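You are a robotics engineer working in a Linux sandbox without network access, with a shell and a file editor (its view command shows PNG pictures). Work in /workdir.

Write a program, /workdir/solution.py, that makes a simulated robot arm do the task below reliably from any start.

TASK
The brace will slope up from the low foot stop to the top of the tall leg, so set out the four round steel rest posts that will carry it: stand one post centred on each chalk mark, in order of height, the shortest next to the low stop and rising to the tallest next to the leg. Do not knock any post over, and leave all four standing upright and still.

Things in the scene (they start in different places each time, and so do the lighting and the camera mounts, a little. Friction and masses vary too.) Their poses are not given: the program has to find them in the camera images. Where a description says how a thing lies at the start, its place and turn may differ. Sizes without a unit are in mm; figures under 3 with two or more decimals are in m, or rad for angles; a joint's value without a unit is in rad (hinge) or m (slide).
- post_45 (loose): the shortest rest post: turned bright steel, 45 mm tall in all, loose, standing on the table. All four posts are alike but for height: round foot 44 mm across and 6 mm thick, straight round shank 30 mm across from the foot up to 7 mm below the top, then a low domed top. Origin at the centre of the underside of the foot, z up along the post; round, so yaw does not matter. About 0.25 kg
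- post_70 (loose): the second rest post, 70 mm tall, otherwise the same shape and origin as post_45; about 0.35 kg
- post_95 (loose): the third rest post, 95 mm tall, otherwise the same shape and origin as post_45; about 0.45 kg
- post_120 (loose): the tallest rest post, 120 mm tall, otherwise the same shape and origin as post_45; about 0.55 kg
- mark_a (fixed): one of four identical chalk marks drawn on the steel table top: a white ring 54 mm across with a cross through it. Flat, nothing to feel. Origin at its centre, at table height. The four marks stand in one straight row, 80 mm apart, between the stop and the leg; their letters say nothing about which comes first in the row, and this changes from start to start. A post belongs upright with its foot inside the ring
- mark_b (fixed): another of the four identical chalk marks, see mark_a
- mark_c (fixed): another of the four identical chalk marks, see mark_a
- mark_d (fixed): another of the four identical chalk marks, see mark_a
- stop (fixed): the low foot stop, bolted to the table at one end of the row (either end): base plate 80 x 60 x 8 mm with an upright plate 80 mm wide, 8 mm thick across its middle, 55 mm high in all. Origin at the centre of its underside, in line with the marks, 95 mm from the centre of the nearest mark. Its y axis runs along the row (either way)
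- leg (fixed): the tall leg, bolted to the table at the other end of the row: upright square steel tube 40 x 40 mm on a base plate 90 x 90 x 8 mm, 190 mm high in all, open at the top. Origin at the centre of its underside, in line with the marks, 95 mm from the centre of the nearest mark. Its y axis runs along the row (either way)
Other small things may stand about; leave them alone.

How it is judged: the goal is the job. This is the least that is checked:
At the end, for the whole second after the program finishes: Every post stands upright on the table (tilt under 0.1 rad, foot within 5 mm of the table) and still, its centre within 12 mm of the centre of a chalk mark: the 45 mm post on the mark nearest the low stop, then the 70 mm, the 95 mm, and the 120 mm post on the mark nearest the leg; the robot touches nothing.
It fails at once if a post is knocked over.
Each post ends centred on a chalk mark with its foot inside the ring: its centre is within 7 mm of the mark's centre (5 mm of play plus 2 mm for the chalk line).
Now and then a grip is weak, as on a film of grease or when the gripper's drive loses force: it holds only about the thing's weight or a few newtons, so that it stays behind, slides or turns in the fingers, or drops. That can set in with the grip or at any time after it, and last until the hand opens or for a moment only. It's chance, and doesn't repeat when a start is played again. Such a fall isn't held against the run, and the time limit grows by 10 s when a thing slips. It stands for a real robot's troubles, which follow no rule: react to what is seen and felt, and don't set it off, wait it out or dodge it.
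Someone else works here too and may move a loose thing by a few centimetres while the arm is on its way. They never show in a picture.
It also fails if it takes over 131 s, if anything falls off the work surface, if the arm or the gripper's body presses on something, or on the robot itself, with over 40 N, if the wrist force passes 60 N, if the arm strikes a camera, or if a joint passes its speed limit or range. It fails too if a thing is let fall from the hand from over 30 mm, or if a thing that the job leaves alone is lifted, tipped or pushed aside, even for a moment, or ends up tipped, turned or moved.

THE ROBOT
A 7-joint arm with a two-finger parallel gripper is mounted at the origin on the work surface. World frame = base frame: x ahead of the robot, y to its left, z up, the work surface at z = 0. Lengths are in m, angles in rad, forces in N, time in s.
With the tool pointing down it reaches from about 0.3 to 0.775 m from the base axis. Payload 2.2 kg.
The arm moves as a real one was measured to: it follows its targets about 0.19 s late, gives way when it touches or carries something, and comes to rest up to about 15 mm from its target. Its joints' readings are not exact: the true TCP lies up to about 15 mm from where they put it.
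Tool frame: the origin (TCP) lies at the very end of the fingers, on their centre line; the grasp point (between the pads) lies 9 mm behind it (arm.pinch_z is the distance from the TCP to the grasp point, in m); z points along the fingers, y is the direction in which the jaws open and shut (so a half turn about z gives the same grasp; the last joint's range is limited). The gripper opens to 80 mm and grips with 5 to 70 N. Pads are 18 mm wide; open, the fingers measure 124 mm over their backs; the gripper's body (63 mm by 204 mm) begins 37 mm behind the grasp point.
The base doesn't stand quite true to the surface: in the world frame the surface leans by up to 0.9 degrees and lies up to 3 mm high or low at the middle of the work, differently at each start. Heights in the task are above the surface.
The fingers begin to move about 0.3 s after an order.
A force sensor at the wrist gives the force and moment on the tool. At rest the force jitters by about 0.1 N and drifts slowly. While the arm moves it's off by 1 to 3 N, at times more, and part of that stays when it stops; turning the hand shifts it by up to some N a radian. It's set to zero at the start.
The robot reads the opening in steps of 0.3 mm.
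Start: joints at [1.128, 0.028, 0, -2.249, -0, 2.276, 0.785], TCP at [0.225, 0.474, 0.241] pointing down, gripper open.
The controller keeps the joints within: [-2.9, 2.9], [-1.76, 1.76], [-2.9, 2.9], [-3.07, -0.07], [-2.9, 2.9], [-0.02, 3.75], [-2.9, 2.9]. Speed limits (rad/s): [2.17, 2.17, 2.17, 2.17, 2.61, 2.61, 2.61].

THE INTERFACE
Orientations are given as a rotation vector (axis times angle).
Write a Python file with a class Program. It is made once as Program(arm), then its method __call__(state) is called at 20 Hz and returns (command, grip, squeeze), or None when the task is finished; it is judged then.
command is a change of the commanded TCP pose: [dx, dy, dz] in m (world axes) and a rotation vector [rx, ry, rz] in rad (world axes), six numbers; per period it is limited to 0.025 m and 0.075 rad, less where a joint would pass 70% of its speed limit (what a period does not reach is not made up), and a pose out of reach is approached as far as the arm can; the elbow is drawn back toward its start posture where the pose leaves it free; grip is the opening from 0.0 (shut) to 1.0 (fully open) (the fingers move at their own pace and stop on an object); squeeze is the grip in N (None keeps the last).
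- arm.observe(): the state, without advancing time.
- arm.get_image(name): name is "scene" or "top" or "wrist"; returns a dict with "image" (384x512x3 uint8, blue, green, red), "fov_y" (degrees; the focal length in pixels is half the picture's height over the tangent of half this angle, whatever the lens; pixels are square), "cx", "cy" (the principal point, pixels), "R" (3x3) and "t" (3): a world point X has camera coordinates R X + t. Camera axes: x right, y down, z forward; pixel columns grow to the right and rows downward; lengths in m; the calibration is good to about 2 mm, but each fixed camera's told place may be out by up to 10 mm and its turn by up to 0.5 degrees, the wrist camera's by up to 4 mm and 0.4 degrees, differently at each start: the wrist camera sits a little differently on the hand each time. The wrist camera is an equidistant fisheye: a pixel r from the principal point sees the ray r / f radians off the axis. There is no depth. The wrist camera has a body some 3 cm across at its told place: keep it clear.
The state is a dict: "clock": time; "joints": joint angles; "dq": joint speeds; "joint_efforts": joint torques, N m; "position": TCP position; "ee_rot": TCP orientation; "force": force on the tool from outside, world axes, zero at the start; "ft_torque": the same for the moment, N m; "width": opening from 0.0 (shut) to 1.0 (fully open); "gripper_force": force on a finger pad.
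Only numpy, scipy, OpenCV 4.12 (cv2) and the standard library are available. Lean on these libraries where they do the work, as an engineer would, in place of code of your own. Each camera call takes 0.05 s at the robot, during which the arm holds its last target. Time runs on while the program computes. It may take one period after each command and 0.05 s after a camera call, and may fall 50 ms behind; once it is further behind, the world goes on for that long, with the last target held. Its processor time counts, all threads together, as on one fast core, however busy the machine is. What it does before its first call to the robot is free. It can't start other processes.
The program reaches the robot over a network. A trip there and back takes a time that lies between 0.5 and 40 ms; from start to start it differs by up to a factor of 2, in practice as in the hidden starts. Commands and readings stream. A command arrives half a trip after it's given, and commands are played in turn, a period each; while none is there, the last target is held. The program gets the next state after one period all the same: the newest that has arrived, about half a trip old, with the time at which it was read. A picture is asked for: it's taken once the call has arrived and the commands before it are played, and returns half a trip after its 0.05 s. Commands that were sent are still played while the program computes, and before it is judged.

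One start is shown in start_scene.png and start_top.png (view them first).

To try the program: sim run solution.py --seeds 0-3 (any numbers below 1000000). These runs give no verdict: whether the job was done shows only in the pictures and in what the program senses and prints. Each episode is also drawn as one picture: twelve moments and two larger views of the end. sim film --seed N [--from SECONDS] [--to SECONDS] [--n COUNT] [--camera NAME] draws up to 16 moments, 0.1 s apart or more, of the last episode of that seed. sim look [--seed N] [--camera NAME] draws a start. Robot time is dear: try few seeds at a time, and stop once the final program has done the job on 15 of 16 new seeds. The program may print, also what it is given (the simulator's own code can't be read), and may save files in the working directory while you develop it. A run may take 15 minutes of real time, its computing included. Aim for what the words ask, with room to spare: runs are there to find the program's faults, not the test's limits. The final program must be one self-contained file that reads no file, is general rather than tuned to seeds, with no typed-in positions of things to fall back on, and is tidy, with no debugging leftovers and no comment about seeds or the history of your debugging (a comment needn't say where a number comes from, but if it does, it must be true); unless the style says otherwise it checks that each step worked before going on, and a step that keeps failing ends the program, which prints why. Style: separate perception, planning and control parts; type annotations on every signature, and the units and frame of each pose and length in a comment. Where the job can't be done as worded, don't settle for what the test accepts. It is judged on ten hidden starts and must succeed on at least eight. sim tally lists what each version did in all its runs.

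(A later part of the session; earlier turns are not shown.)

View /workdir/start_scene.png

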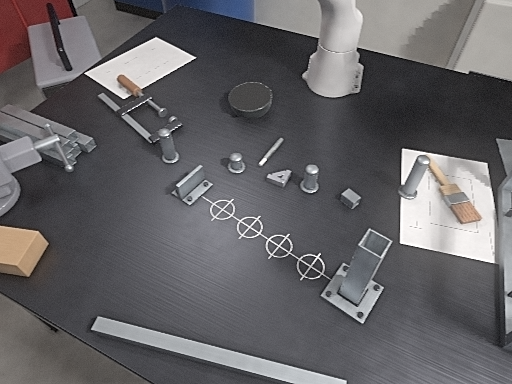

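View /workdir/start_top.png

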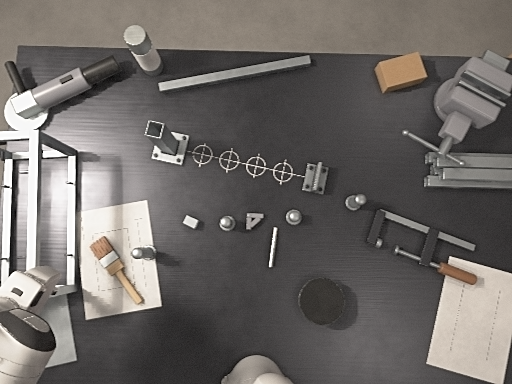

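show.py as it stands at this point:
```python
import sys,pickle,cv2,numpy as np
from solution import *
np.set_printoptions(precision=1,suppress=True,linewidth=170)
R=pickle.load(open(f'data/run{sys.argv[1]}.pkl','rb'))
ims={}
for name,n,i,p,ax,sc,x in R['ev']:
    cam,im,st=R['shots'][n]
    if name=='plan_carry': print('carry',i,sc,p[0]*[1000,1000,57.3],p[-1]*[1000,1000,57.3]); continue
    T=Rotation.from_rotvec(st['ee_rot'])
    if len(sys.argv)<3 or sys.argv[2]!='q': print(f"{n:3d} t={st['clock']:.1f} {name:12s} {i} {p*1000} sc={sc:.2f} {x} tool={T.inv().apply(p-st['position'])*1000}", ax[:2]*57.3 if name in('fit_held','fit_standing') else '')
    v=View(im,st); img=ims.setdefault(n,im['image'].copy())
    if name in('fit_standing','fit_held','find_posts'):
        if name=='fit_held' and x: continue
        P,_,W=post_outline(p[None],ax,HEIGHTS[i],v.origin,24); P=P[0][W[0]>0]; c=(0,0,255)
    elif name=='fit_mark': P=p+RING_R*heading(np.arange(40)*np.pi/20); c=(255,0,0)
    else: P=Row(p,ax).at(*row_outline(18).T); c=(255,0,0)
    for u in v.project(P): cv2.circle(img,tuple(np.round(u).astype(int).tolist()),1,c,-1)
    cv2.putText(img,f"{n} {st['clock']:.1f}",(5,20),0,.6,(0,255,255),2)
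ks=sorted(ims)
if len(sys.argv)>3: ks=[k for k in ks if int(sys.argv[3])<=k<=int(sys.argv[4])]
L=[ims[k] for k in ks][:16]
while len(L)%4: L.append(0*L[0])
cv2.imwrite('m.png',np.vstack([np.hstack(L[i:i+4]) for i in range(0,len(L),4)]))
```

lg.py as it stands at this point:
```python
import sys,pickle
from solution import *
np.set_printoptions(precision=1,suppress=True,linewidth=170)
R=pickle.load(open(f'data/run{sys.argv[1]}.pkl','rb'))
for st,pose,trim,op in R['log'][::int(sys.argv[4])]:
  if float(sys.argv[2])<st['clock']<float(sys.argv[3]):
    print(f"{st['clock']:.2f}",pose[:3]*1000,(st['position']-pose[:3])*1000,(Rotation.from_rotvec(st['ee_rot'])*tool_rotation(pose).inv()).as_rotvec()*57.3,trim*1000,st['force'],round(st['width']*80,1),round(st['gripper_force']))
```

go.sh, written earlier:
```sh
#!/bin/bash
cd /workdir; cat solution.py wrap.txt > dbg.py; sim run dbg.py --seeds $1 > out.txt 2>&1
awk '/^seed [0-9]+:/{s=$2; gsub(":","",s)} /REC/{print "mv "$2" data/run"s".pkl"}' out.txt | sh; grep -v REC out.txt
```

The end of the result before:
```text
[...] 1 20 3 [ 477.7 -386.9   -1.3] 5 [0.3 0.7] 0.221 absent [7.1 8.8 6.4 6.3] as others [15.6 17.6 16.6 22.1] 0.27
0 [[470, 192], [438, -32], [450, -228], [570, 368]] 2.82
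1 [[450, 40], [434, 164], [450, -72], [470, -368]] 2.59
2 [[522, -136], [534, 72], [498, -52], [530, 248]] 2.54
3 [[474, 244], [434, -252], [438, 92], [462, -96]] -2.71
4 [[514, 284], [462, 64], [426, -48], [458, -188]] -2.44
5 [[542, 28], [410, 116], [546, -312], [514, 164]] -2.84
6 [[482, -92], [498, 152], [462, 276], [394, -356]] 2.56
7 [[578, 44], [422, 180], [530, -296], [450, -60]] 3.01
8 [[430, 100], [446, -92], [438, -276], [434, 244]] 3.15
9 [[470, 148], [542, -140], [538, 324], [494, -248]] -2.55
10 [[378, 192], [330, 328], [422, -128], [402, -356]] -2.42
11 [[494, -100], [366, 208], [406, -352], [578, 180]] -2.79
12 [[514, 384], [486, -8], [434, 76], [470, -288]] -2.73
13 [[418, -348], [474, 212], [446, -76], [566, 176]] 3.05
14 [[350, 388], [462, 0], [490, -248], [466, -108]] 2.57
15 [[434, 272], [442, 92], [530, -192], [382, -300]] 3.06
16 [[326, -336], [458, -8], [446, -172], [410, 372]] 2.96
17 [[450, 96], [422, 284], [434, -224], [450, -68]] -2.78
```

```bash
cd /workdir; ./go.sh 1-3
```

```text
seed 1: stopped at 131.01 s: out of time (131.01 s, 17.69 s of it while the program computed)
  peaks (forces smoothed over 0.04 s; joint_speed as a share of its limit): {'wrist_N': 8.39, 'joint_speed': 0.46}
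  printed:
      27.5 s  the 120 mm post is set
      44.6 s  the 95 mm post is set
      60.1 s  the 70 mm post is set
      74.5 s  the 45 mm post is set
      77.4 s  distances from the marks, mm: 5.0, 6.1, 11.0, 2.9
      90.2 s  the 95 mm post is set
     103.7 s  the 70 mm post is set
     117.6 s  the 45 mm post is set
     120.5 s  distances from the marks, mm: 7.9, 6.1, 11.6, 3.5
seed 2: stopped at 131.01 s: out of time (131.01 s, 15.87 s of it while the program computed)
  peaks (forces smoothed over 0.04 s; joint_speed as a share of its limit): {'wrist_N': 7.02, 'joint_speed': 0.58}; upsets: ['post_45 was moved 19 mm at 20.5 s']
  printed:
      26.1 s  the 120 mm post is set
      40.3 s  the 95 mm post is set
      62.2 s  the 70 mm post is set
      78.0 s  the 45 mm post is set
      81.0 s  distances from the marks, mm: 10.5, 3.6, 1.8, 4.9
      94.6 s  the 120 mm post is set
     108.1 s  the 45 mm post is set
     111.0 s  distances from the marks, mm: 8.8, 3.4, 2.0, 4.1
     123.7 s  the 120 mm post is set
seed 3: ran (92.08 s, 9.49 s of it while the program computed)
  peaks (forces smoothed over 0.04 s; joint_speed as a share of its limit): {'wrist_N': 24.51, 'joint_speed': 0.53}; upsets: ['post_45 was moved 25 mm at 2.0 s']
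  printed:
      23.8 s  the 120 mm post is set
      40.7 s  the 95 mm post is set
      57.7 s  the 70 mm post is set
      61.1 s  the 45 mm post: it is not where it was last seen
      65.7 s  the post has been moved
      70.9 s  the post has been moved
      73.2 s  the 45 mm post: it is not where it was last seen
      77.4 s  the post has been moved
      82.7 s  the post has been moved
      86.9 s  the 45 mm post: the hand bumped into something on its way down
      88.6 s  the 45 mm post: it is not where it was last seen
      89.6 s  the 45 mm post: it is not where it was last seen
      89.6 s  giving up: the 45 mm post could not be set in 5 tries
seed 1 drawn, picture: /workdir/pics/film_26_1.png
seed 2 drawn, picture: /workdir/pics/film_26_2.png
seed 3 drawn, picture: /workdir/pics/film_26_3.png
3 run
```

```bash
cd /workdir; python3 show.py 3 v 0 99 | awk 'NR<9 || NR>36' | cut -c1-130; python3 - <<'E'
import pickle,cv2,numpy as np
o=[]
for k,t in ((1,77),(2,81),(3,61)):
    R=pickle.load(open(f'data/run{k}.pkl','rb'))
    s=min(R['shots'],key=lambda s:abs(s[2]['clock']-t+.5)); o.append(cv2.resize(s[1]['image'],None,fx=2,fy=2,interpolation=cv2.INTER_CUBIC))
o.append(cv2.resize(R['shots'][0][1]['image'],None,fx=2,fy=2))
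cv2.imwrite('m2.png',np.vstack([np.hstack(o[:2]),np.hstack(o[2:])]))
E
python3 show.py 1 | awk '/t=7[3-7]/'; python3 show.py 2 | awk '/t=(7[6-9]|8[01])/';python3 lg.py 3 82 88 2
```

View /workdir/m2.png

```text
  4 t=6.7 refind_row   -1 [635.8 -35.7  12. ] sc=0.35 None tool=[  70.3 -240.7  269.5] 
  4 t=6.7 refind_row   -1 [629.  -40.7   8. ] sc=0.49 None tool=[  66.4 -233.2  273.4] 
  4 t=6.7 refind_row   -1 [622.4 -39.1  -0.9] sc=0.36 None tool=[  59.7 -231.8  282.4] 
  4 t=6.7 find_posts   0 [298. 224.   8.] sc=0.19 None tool=[-346.9 -327.3  275. ] 
  4 t=6.7 find_posts   1 [ 438. -260.    8.] sc=0.22 None tool=[-10.   47.4 273.1] 
  4 t=6.7 find_posts   2 [442.  84.   8.] sc=0.21 None tool=[-156.3 -264.   274.2] 
  4 t=6.7 find_posts   3 [ 466. -108.    8.] sc=0.23 None tool=[ -51.  -101.6  273.5] 
  5 t=11.1 fit_standing 3 [ 463.7 -106.6    8. ] sc=0.24 None tool=[ -4.    1.1 224.3] [-0.9  0.3]
 23 t=54.0 fit_mark     1 [626.9   4.6   5.9] sc=0.36 None tool=[ 2.2 -2.8 82.6] 
 24 t=55.4 fit_held     1 [626.8   4.3  15.5] sc=0.21 None tool=[-0.7 -1.  40.4] [-0.5  1.2]
 24 t=55.4 fit_mark     1 [627.    5.6   5.9] sc=0.29 None tool=[ 0.6 -1.6 50. ] 
 25 t=56.7 fit_held     1 [628.7   5.4   5.7] sc=0.22 None tool=[-0.6 -0.5 40.3] [-0.9  1.3]
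 25 t=56.7 fit_mark     1 [627.2   6.1   6.6] sc=0.31 None tool=[-0.4 -2.2 39.4] 
 26 t=61.1 fit_standing 0 [295.4 243.3   8. ] sc=0.10 None tool=[ 14.9  -2.  224.8] [-1.2  3.5]
 27 t=62.5 fit_standing 0 [294.2 243.7   8. ] sc=0.11 None tool=[ 16.1  -3.4 224.6] [0.  3.5]
 28 t=65.7 fit_standing 0 [289.5 307.1 -13.5] sc=0.18 None tool=[60.2 11.6 77.6] [-4.2  0.3]
 29 t=68.1 fit_standing 0 [311.3 341.9 -13.4] sc=0.13 None tool=[ 30.8  28.8 222.3] [-4.1  3.6]
 30 t=70.9 fit_standing 0 [299.5 394.3  13.5] sc=0.07 None tool=[50.1  4.  28.9] [1.5 3.5]
 31 t=73.2 fit_standing 0 [263.4 400.5 -13.3] sc=0.11 None tool=[ 73.2 -35.6 221.6] [-2.   3.6]
 32 t=74.4 fit_standing 0 [310.6 372.3 -13.3] sc=0.12 None tool=[ 34.3   2.9 223.8] [-4.2  2.9]
 33 t=77.4 fit_standing 0 [380.3 432.7  10.9] sc=0.09 None tool=[38.  84.  33.9] [ 1.5 -2.1]
 34 t=79.8 fit_standing 0 [351.8 434.4 -13.2] sc=0.12 None tool=[ 54.9  51.9 224.1] [-4.2  1.9]
 35 t=82.7 fit_standing 0 [342.7 495.7  10.3] sc=0.14 None tool=[57.8 10.3 33.6] [-4.   1.8]
 36 t=85.3 fit_standing 0 [365.3 497.8  10.4] sc=0.13 None tool=[ -1.1  18.5 222.8] [-3.1  3.5]
 37 t=88.6 fit_standing 0 [350.1 493.4  10.3] sc=0.08 None tool=[ -0.5 -21.3 224.9] [ 0.1 -0.6]
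 38 t=89.6 fit_standing 0 [366.3 496.9  10.6] sc=0.07 None tool=[  2.   -4.2 224.7] [1.5 3.5]
 32 t=73.4 fit_held     0 [576.4  -1.3   4.3] sc=0.14 None tool=[-1.4 -3.4 14.8] [-0.6  0.2]
 32 t=73.4 fit_mark     0 [575.2  -0.3   5.5] sc=0.18 None tool=[-2.2 -2.  13.6] 
 33 t=77.4 refind_row   -1 [581.8 116.6   5.8] sc=0.27 None tool=[ 47.2  -6.2 279. ] 
 33 t=77.4 fit_standing 0 [579.6   1.1   5.5] sc=0.21 None tool=[161.4 -23.5 280. ] [0.7 1.6]
 33 t=77.4 fit_mark     0 [579.1  -3.    9.3] sc=0.22 None tool=[165.6 -23.7 276.3] 
 33 t=77.4 fit_standing 1 [577.2  81.9   4.9] sc=0.28 None tool=[ 82.2  -7.6 280.2] [ 0.9 -0.2]
 33 t=77.4 fit_mark     1 [580.8  77.1   8.9] sc=0.35 None tool=[ 86.3 -11.8 276.2] 
 33 t=77.4 fit_standing 2 [579.3 146.6   4.9] sc=0.22 None tool=[ 18.    1.2 279.8] [ 0.2 -2.7]
 33 t=77.4 fit_mark     2 [582.6 157.1   4.8] sc=0.23 None tool=[  7.1  -0.2 279.8] 
 33 t=77.4 fit_standing 3 [586.1 234.    5.7] sc=0.20 None tool=[-69.3   9.3 278.5] [-1.4  1.4]
 33 t=77.4 fit_mark     3 [584.3 237.7   1.6] sc=0.25 None tool=[-72.6  11.5 282.6] 
 32 t=77.0 fit_held     0 [ 573.3 -174.9    1.7] sc=0.20 None tool=[ 0.6  0.5 14.6] [-0.6  0. ]
 32 t=77.0 fit_mark     0 [ 573.2 -174.8    2.2] sc=0.21 None tool=[ 0.5  0.7 14.2] 
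 33 t=81.0 refind_row   -1 [591.3 -54.7   5.4] sc=0.28 None tool=[ 45.8   3.5 274.9] 
 33 t=81.0 fit_standing 0 [ 581.3 -165.4    2.3] sc=0.24 None tool=[154.1 -22.  278.1] [-1.6  2.9]
 33 t=81.0 fit_mark     0 [ 576.5 -173.9    5.7] sc=0.21 None tool=[163.6 -20.1 274.5] 
 33 t=81.0 fit_standing 1 [587.3 -97.8   4. ] sc=0.27 None tool=[ 88.   -6.3 276.3] [-2.8  1.4]
 33 t=81.0 fit_mark     1 [586.3 -94.2   5.9] sc=0.36 None tool=[ 85.   -4.2 274.4] 
 33 t=81.0 fit_standing 2 [597.7 -13.4   4.3] sc=0.24 None tool=[  4.7  10.4 276. ] [-0.6 -0.7]
 33 t=81.0 fit_mark     2 [596.4 -14.6   4.1] sc=0.27 None tool=[  6.2  11.4 276.2] 
 33 t=81.0 fit_standing 3 [607.1  59.4   5.2] sc=0.21 None tool=[-67.4  24.6 275.2] [-0.9  1.2]
 33 t=81.0 fit_mark     3 [606.2  64.9   3.2] sc=0.25 None tool=[-72.3  27.2 277.2] 
82.02 [347.8 436.2  58.5] [-1.7 -2.  46. ] [0.1 0.3 0.4] [-3.4  2.5  0.3  1.2 10.9  1.1] [ 0.3  0.8 -0.2] 60.1 0
82.12 [347.6 436.3  48.8] [-2.6 -2.5 36.5] [0.1 0.4 0.4] [-3.3  2.6  0.3  1.1 10.5  0.8] [-0.2 -0.4  0.6] 60.1 0
82.22 [347.5 436.4  45.8] [-3.7 -2.9 21.9] [0.1 0.6 0.4] [-3.   2.7  0.2  1.   9.9  0.4] [ 0.3 -0.7 -0.4] 60.1 0
82.32 [347.5 436.4  45.6] [-4.3 -2.7  8.4] [-0.   0.7  0.3] [-2.7  3.   0.1  1.   9.  -0.1] [ 0.  -0.1 -0.4] 60.1 0
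82.42 [347.5 436.4  45.6] [-4.  -2.   0.3] [-0.1  0.8  0.3] [-2.1  3.2  0.2  1.3  7.  -0.9] [-0.   0.1 -0.5] 60.1 0
82.52 [347.5 436.4  45.6] [-3.1 -0.9 -2.3] [-0.1  0.8  0.3] [-1.5  3.4  0.7  1.9  4.3 -1.9] [ 0.   0.  -0.7] 60.1 0
82.62 [347.5 436.4  45.6] [-1.8  0.3 -1.8] [-0.1  0.6  0.2] [-1.2  3.3  1.1  2.   2.2 -2.6] [-0.5 -0.1  0. ] 60.1 0
83.08 [347.5 436.4  46.5] [-0.2  1.6 -1.6] [0.1 0.3 0.1] [-1.2  2.9  1.2  1.4  0.8 -3.1] [-0.3 -0.1 -0.2] 60.1 0
83.17 [347.5 436.4  52.3] [-0.1  1.6 -7.4] [0.1 0.3 0.1] [-1.1  2.5  1.6  0.7 -0.5 -3.5] [ 0.1  0.  -0.1] 60.1 0
83.28 [347.5 436.4  66.9] [  0.1   1.7 -21.6] [0.2 0.2 0.1] [-1.1  2.1  1.9  0.2 -1.3 -3.7] [-0.4  0.1 -0.7] 60.1 0
83.38 [347.5 436.4  90.3] [  1.    2.7 -42.1] [0.3 0.1 0.1] [-1.3  1.7  1.8 -0.8 -1.4 -3.8] [-0.4  0.1 -1. ] 60.1 0
83.47 [347.5 436.4 118.6] [  1.7   3.4 -62.2] [0.3 0.  0.1] [-1.5  1.4  1.9 -1.3 -1.3 -3.9] [ 0.2 -0.7 -1.8] 60.1 0
83.58 [347.5 436.4 147.7] [  2.3   4.1 -74.9] [0.1 0.1 0. ] [-1.6  1.2  2.1 -1.4 -1.4 -4. ] [-0.  -0.2 -1.1] 60.1 0
83.67 [347.5 436.4 176.8] [  3.2   4.7 -78.6] [-0.1  0.1 -0. ] [-1.7  1.1  2.3 -1.4 -1.4 -3.9] [-0.4 -0.4 -1. ] 60.1 0
83.78 [347.5 436.4 203.2] [  3.9   4.8 -74.1] [-0.1  0.1 -0.1] [-1.8  1.   2.4 -1.3 -1.5 -3.9] [0.1 0.1 0.5] 60.1 0
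83.88 [347.5 436.4 222.5] [  4.    4.3 -60.5] [-0.1 -0.  -0.2] [-1.8  0.9  2.4 -1.3 -1.5 -3.8] [-0.5  0.5  0.3] 60.1 0
83.97 [347.5 436.4 232.4] [  3.6   3.  -39.5] [-0.  -0.2 -0.4] [-1.9  0.8  2.4 -1.2 -1.4 -3.6] [-0.4  1.6  1.3] 60.1 0
84.08 [347.5 436.4 235.2] [  3.    1.6 -17. ] [ 0.1 -0.3 -0.4] [-2.1  0.7  2.2 -1.3 -1.2 -3.3] [ 0.1 -0.2  0.3] 60.1 0
84.17 [347.5 436.5 235.3] [ 2.7  0.7 -0.5] [ 0.3 -0.5 -0.5] [-2.3  0.6  1.6 -1.8 -0.3 -2.5] [0.  0.5 1.5] 60.1 0
84.28 [347.2 439.5 235.3] [ 2.7 -2.7  6.4] [ 0.4 -0.6 -0.4] [-2.8  0.6  0.1 -3.2  1.9 -0.9] [-0.2  0.1  1. ] 60.1 0
84.38 [346.4 449.7 235.3] [  3.3 -13.1   6.4] [ 0.3 -0.6 -0.4] [-3.3  0.5 -1.2 -4.4  4.   0.4] [ 0.  -0.  -0.2] 60.1 0
84.47 [345.1 466.  235.3] [  3.7 -29.1   4.2] [ 0.2 -0.4 -0.3] [-3.5  0.6 -1.8 -4.8  5.1  1.2] [ 0.5 -0.3 -0. ] 60.1 0
84.58 [343.7 482.4 235.3] [  3.4 -40.8   1.9] [ 0.  -0.3  0.1] [-3.5  0.9 -2.  -4.7  5.7  1. ] [-0.2 -1.4 -0.4] 60.1 0
84.67 [342.9 492.6 235.3] [  1.8 -39.6   1.1] [ 0.  -0.3  0.2] [-3.4  1.1 -2.  -4.8  6.   0.7] [ 0.3 -0.5 -0.7] 60.1 0
84.78 [342.7 495.6 235.3] [ -0.8 -27.    1.4] [ 0.1 -0.2  0.3] [-3.3  1.4 -2.1 -4.8  6.2  0.5] [-0.4 -0.1 -0.1] 60.1 0
84.88 [342.7 495.7 235.3] [ -3.  -12.8   1. ] [ 0.1 -0.2  0.3] [-3.1  1.8 -2.1 -4.9  6.3  0.2] [-0.5  0.6  0.1] 60.1 0
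84.97 [342.7 495.7 235.3] [-3.7 -3.7 -0.4] [ 0.  -0.1  0.4] [-2.7  2.1 -2.1 -5.   6.5 -0.6] [-0.1  0.6 -0.3] 60.1 0
85.08 [342.7 495.7 235.3] [-2.7 -0.  -2.1] [-0.  -0.   0.4] [-2.2  2.1 -1.7 -4.9  6.6 -1.7] [-0.3  0.1 -0.3] 60.1 0
85.17 [342.7 495.7 235.3] [-1.6  1.1 -3. ] [-0.1  0.   0.3] [-1.9  1.8 -1.1 -4.5  6.5 -2.7] [-0.4  0.1 -0.6] 60.1 0
85.49 [343.2 495.8 235.3] [-0.4  1.5 -1.8] [-0.  -0.1  0.2] [-1.9  1.4 -0.6 -4.3  6.7 -3.6] [-0.2 -0.1  0. ] 60.1 0
85.59 [346.3 496.1 235.3] [-3.4  1.2 -1.8] [-0.  -0.1  0.2] [-2.   1.  -0.2 -4.1  7.  -4.3] [-0.3  0.1 -0.2] 60.1 0
85.69 [352.2 496.6 235.4] [-9.1  0.5 -1.8] [-0.  -0.1  0.2] [-2.   0.8  0.2 -4.   7.3 -4.9] [-0.6 -0.  -0.5] 60.1 0
85.79 [358.9 497.2 235.4] [-14.3  -0.9  -1.3] [-0.1 -0.1  0.1] [-2.   0.7  0.4 -3.8  7.6 -4.9] [-0.7  0.1 -0.6] 60.1 0
85.89 [363.5 497.6 235.4] [-15.2  -2.2   0.3] [-0.1 -0.1 -0.1] [-1.9  0.9  0.3 -3.5  7.9 -4.1] [-0.7  0.4 -0.2] 60.1 0
85.99 [365.2 497.8 235.4] [-10.8  -2.8   1.8] [-0.1 -0.2 -0.3] [-1.7  1.2 -0.  -3.2  8.4 -3.4] [-0.6 -0.1  0.4] 60.1 0
86.09 [365.3 497.8 235.4] [-4.7 -2.8  2.2] [-0.1 -0.2 -0.3] [-1.5  1.6 -0.4 -2.9  9.  -2.6] [-0.2 -0.2  0.2] 60.1 0
86.19 [365.3 497.8 235.4] [-0.5 -2.4  1.5] [-0.1 -0.2 -0.3] [-1.6  2.  -0.6 -2.5  9.6 -1.6] [ 0.1  0.7 -0.1] 60.1 0
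86.29 [365.3 497.8 235.4] [ 1.  -1.4  0.3] [-0.1 -0.2 -0.3] [-1.8  2.2 -0.7 -2.1 10.1 -0.8] [ 0.1 -0.1 -0.2] 60.1 0
86.39 [365.3 497.8 235.2] [ 1.4 -0.7 -0.6] [-0.1 -0.1 -0.2] [-2.1  2.3 -0.4 -1.7 10.4 -0.2] [-0.   0.2 -0. ] 60.1 0
86.49 [365.2 497.8 232.2] [ 1.4 -0.6  2.1] [-0.1 -0.1 -0.1] [-2.3  2.4 -0.2 -1.2 10.6  0.2] [-0.4  0.2 -0.1] 60.1 0
86.59 [365.  498.  222.5] [ 1.5 -0.8 11.8] [-0.1 -0.  -0.1] [-2.6  2.5 -0.  -0.7 10.7  0.5] [-0.2  0.1 -0. ] 60.1 0
86.69 [364.7 498.4 205.9] [ 1.8 -1.3 27.9] [-0.2 -0.  -0.1] [-2.8  2.6  0.1 -0.2 10.7  0.8] [-0.4  0.1  0.7] 60.1 0
86.79 [364.3 498.8 186.6] [ 2.  -1.7 42.9] [-0.2  0.  -0.1] [-2.9  2.7 -0.   0.3 10.6  1. ] [ 0.  -0.1  1.5] 60.1 0
86.89 [364.1 499.  176.9] [ 2.3 -1.  42.1] [ 0.  -0.1 -0.1] [-3.1  2.8 -0.4  0.2 10.8  1.1] [-10.5 -30.7  42.1] 59.8 23
86.99 [364.1 499.  179.7] [ 2.8 -2.7 32.4] [ 0.2 -0.3 -0.3] [-3.3  3.  -1.6  0.1 11.2  1.6] [ 0.7 -3.6  5.3] 60.1 2
87.09 [364.1 499.  189.5] [ 2.  -3.6  6.5] [ 0.  -0.2 -0.3] [-3.5  3.3 -3.5 -0.  11.6  2.1] [ -1.4 -11.1  13.8] 60.1 8
87.19 [364.1 499.  206.1] [  2.6  -5.  -17.3] [-0.2 -0.  -0.4] [-4.   4.4 -5.9  0.7 11.7  3.6] [-0.2 -7.7  9.2] 60.1 5
87.29 [364.1 499.  222.7] [  2.8  -5.2 -34. ] [-0.2 -0.  -0.4] [-4.6  5.4 -6.7  1.7 11.7  5.1] [-0.3 -5.1  0.2] 60.1 2
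87.39 [364.1 499.  232.5] [  2.6  -5.2 -41.7] [-0.6  0.2 -0.4] [-4.8  5.9 -5.9  2.6 11.4  5.8] [ 0.7 -3.8 -3.1] 60.1 2
87.49 [364.1 499.  235.3] [  2.3  -4.2 -36.5] [-0.9  0.5 -0.4] [-5.   6.2 -4.7  3.8 10.8  6.3] [ 0.3 -3.4 -3.2] 60.1 1
87.59 [364.2 499.  235.4] [  2.2  -3.1 -25.2] [-1.1  0.6 -0.4] [-5.2  6.5 -3.   5.5  9.9  6.8] [-0.1 -3.6 -3. ] 60.1 2
87.69 [364.3 498.9 235.4] [  1.9  -2.6 -16.2] [-1.   0.5 -0.3] [-5.5  7.  -0.4  8.5  8.3  7.7] [ 0.  -3.  -1.7] 60.1 1
87.79 [364.5 498.6 235.4] [ 1.4  0.6 -9.2] [-0.4  0.3 -0.1] [-5.9  7.   1.3  9.7  7.5  8. ] [ 0.3  0.4 -0.2] 60.1 0
87.89 [364.9 498.2 235.4] [-0.4  4.2 -3.4] [ 0.1 -0.   0.2] [-5.9  6.2  1.5  8.7  7.9  7.2] [-0.5 -0.1 -0. ] 60.1 0
87.99 [365.1 497.9 235.4] [-1.8  6.   0. ] [ 0.4 -0.2  0.4] [-5.6  5.2  1.3  7.1  8.6  5.9] [-0.2  0.4 -0.3] 60.1 0
```

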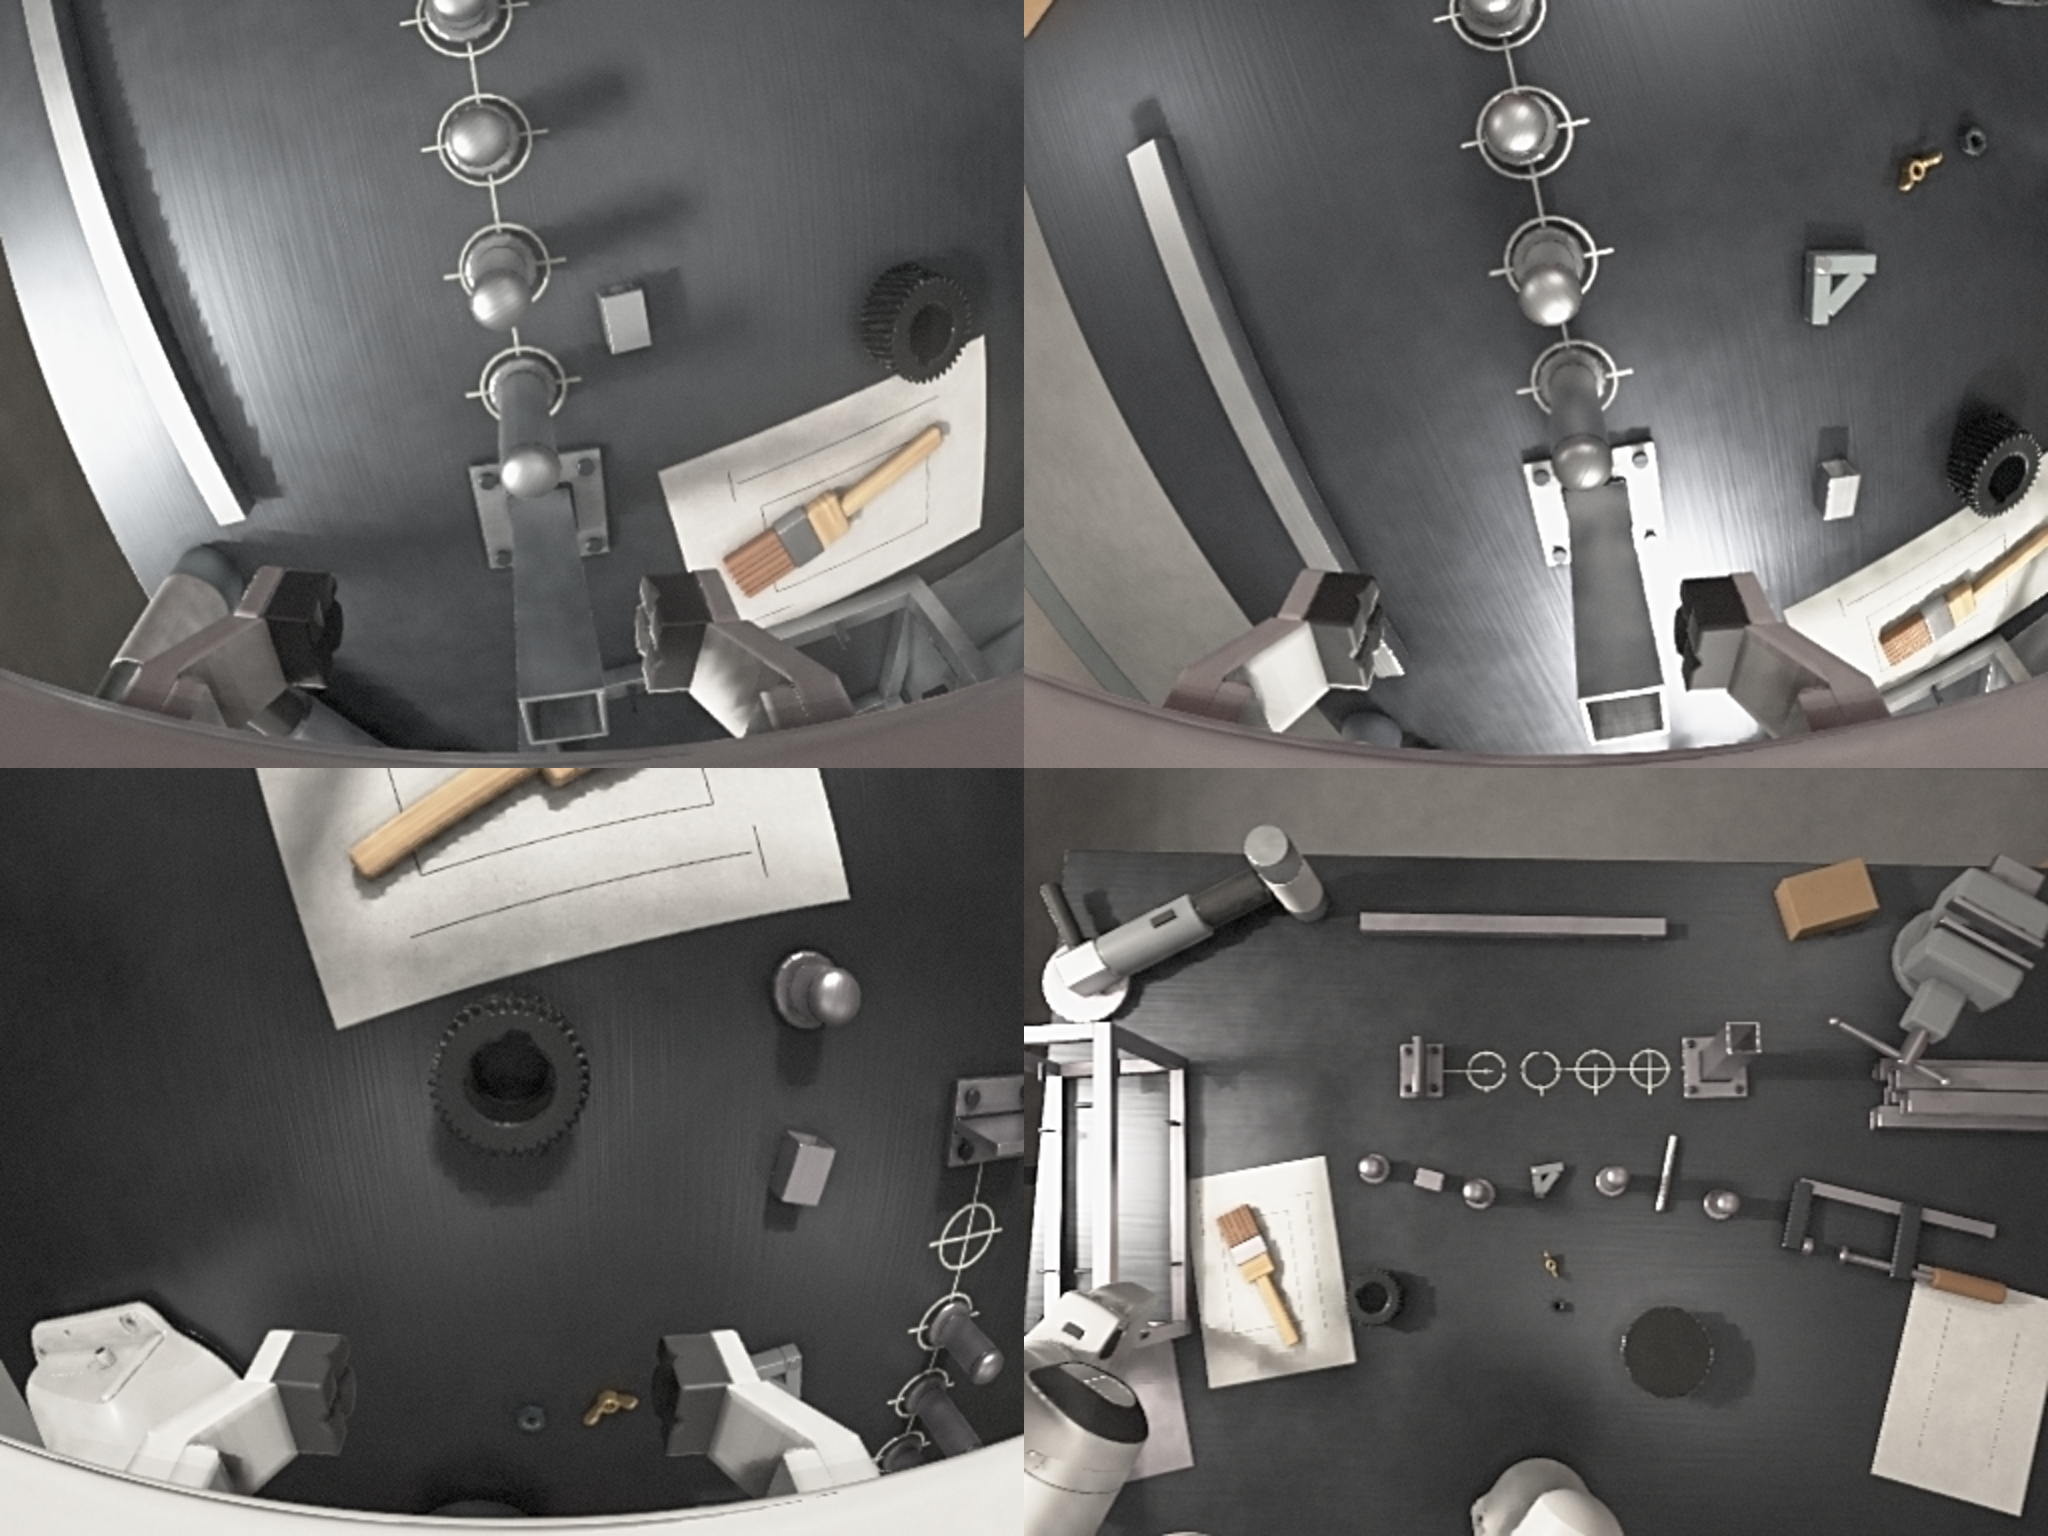

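```bash
cd /workdir; for i in 1 2 3; do cp data/run$i.pkl data/old$((i+3)).pkl; done
cat > sv.py <<'E'
exec(open('solution.py').read())
import pickle,time,os
_P=Program
class Program(_P):
    def run(s):
        sh=[(n,s.arm.get_image(n),s.arm.observe()) for n in ('top','scene')]
        yield from s.motion.move(np.r_[s.motion.pose[:2], SURVEY_HEIGHT + 0.03], 0.30)
        for d,b in SURVEY:
            yield from s.travel(d*heading(b),b,SURVEY_HEIGHT); sh.append(('wrist',s.arm.get_image('wrist'),s.arm.observe()))
        f=f'data/v_{time.time():.0f}_{os.getpid()}.pkl'; print('REC',f); pickle.dump(dict(shots=sh),open(f,'wb'))
E
python3 - <<'E'
s=open('solution.py').read(); t=open('sv.py').read().split('\n',1)[1]; open('sv.py','w').write(s+t)
E
sim run sv.py --seeds 9-16 > out.txt; awk '/^seed [0-9]+:/{s=$2; gsub(":","",s)} /REC/{print "mv "$2" data/sv"s".pkl"}' out.txt | sh; grep upset out.txt
python3 - <<'E'
import pickle,cv2,numpy as np
o=[np.hstack([s[1]['image'] for s in pickle.load(open(f'data/sv{k}.pkl','rb'))['shots'][2:]]) for k in (10,12,14,16)]
cv2.imwrite('m.png',np.vstack(o))
E
```

View /workdir/m.png

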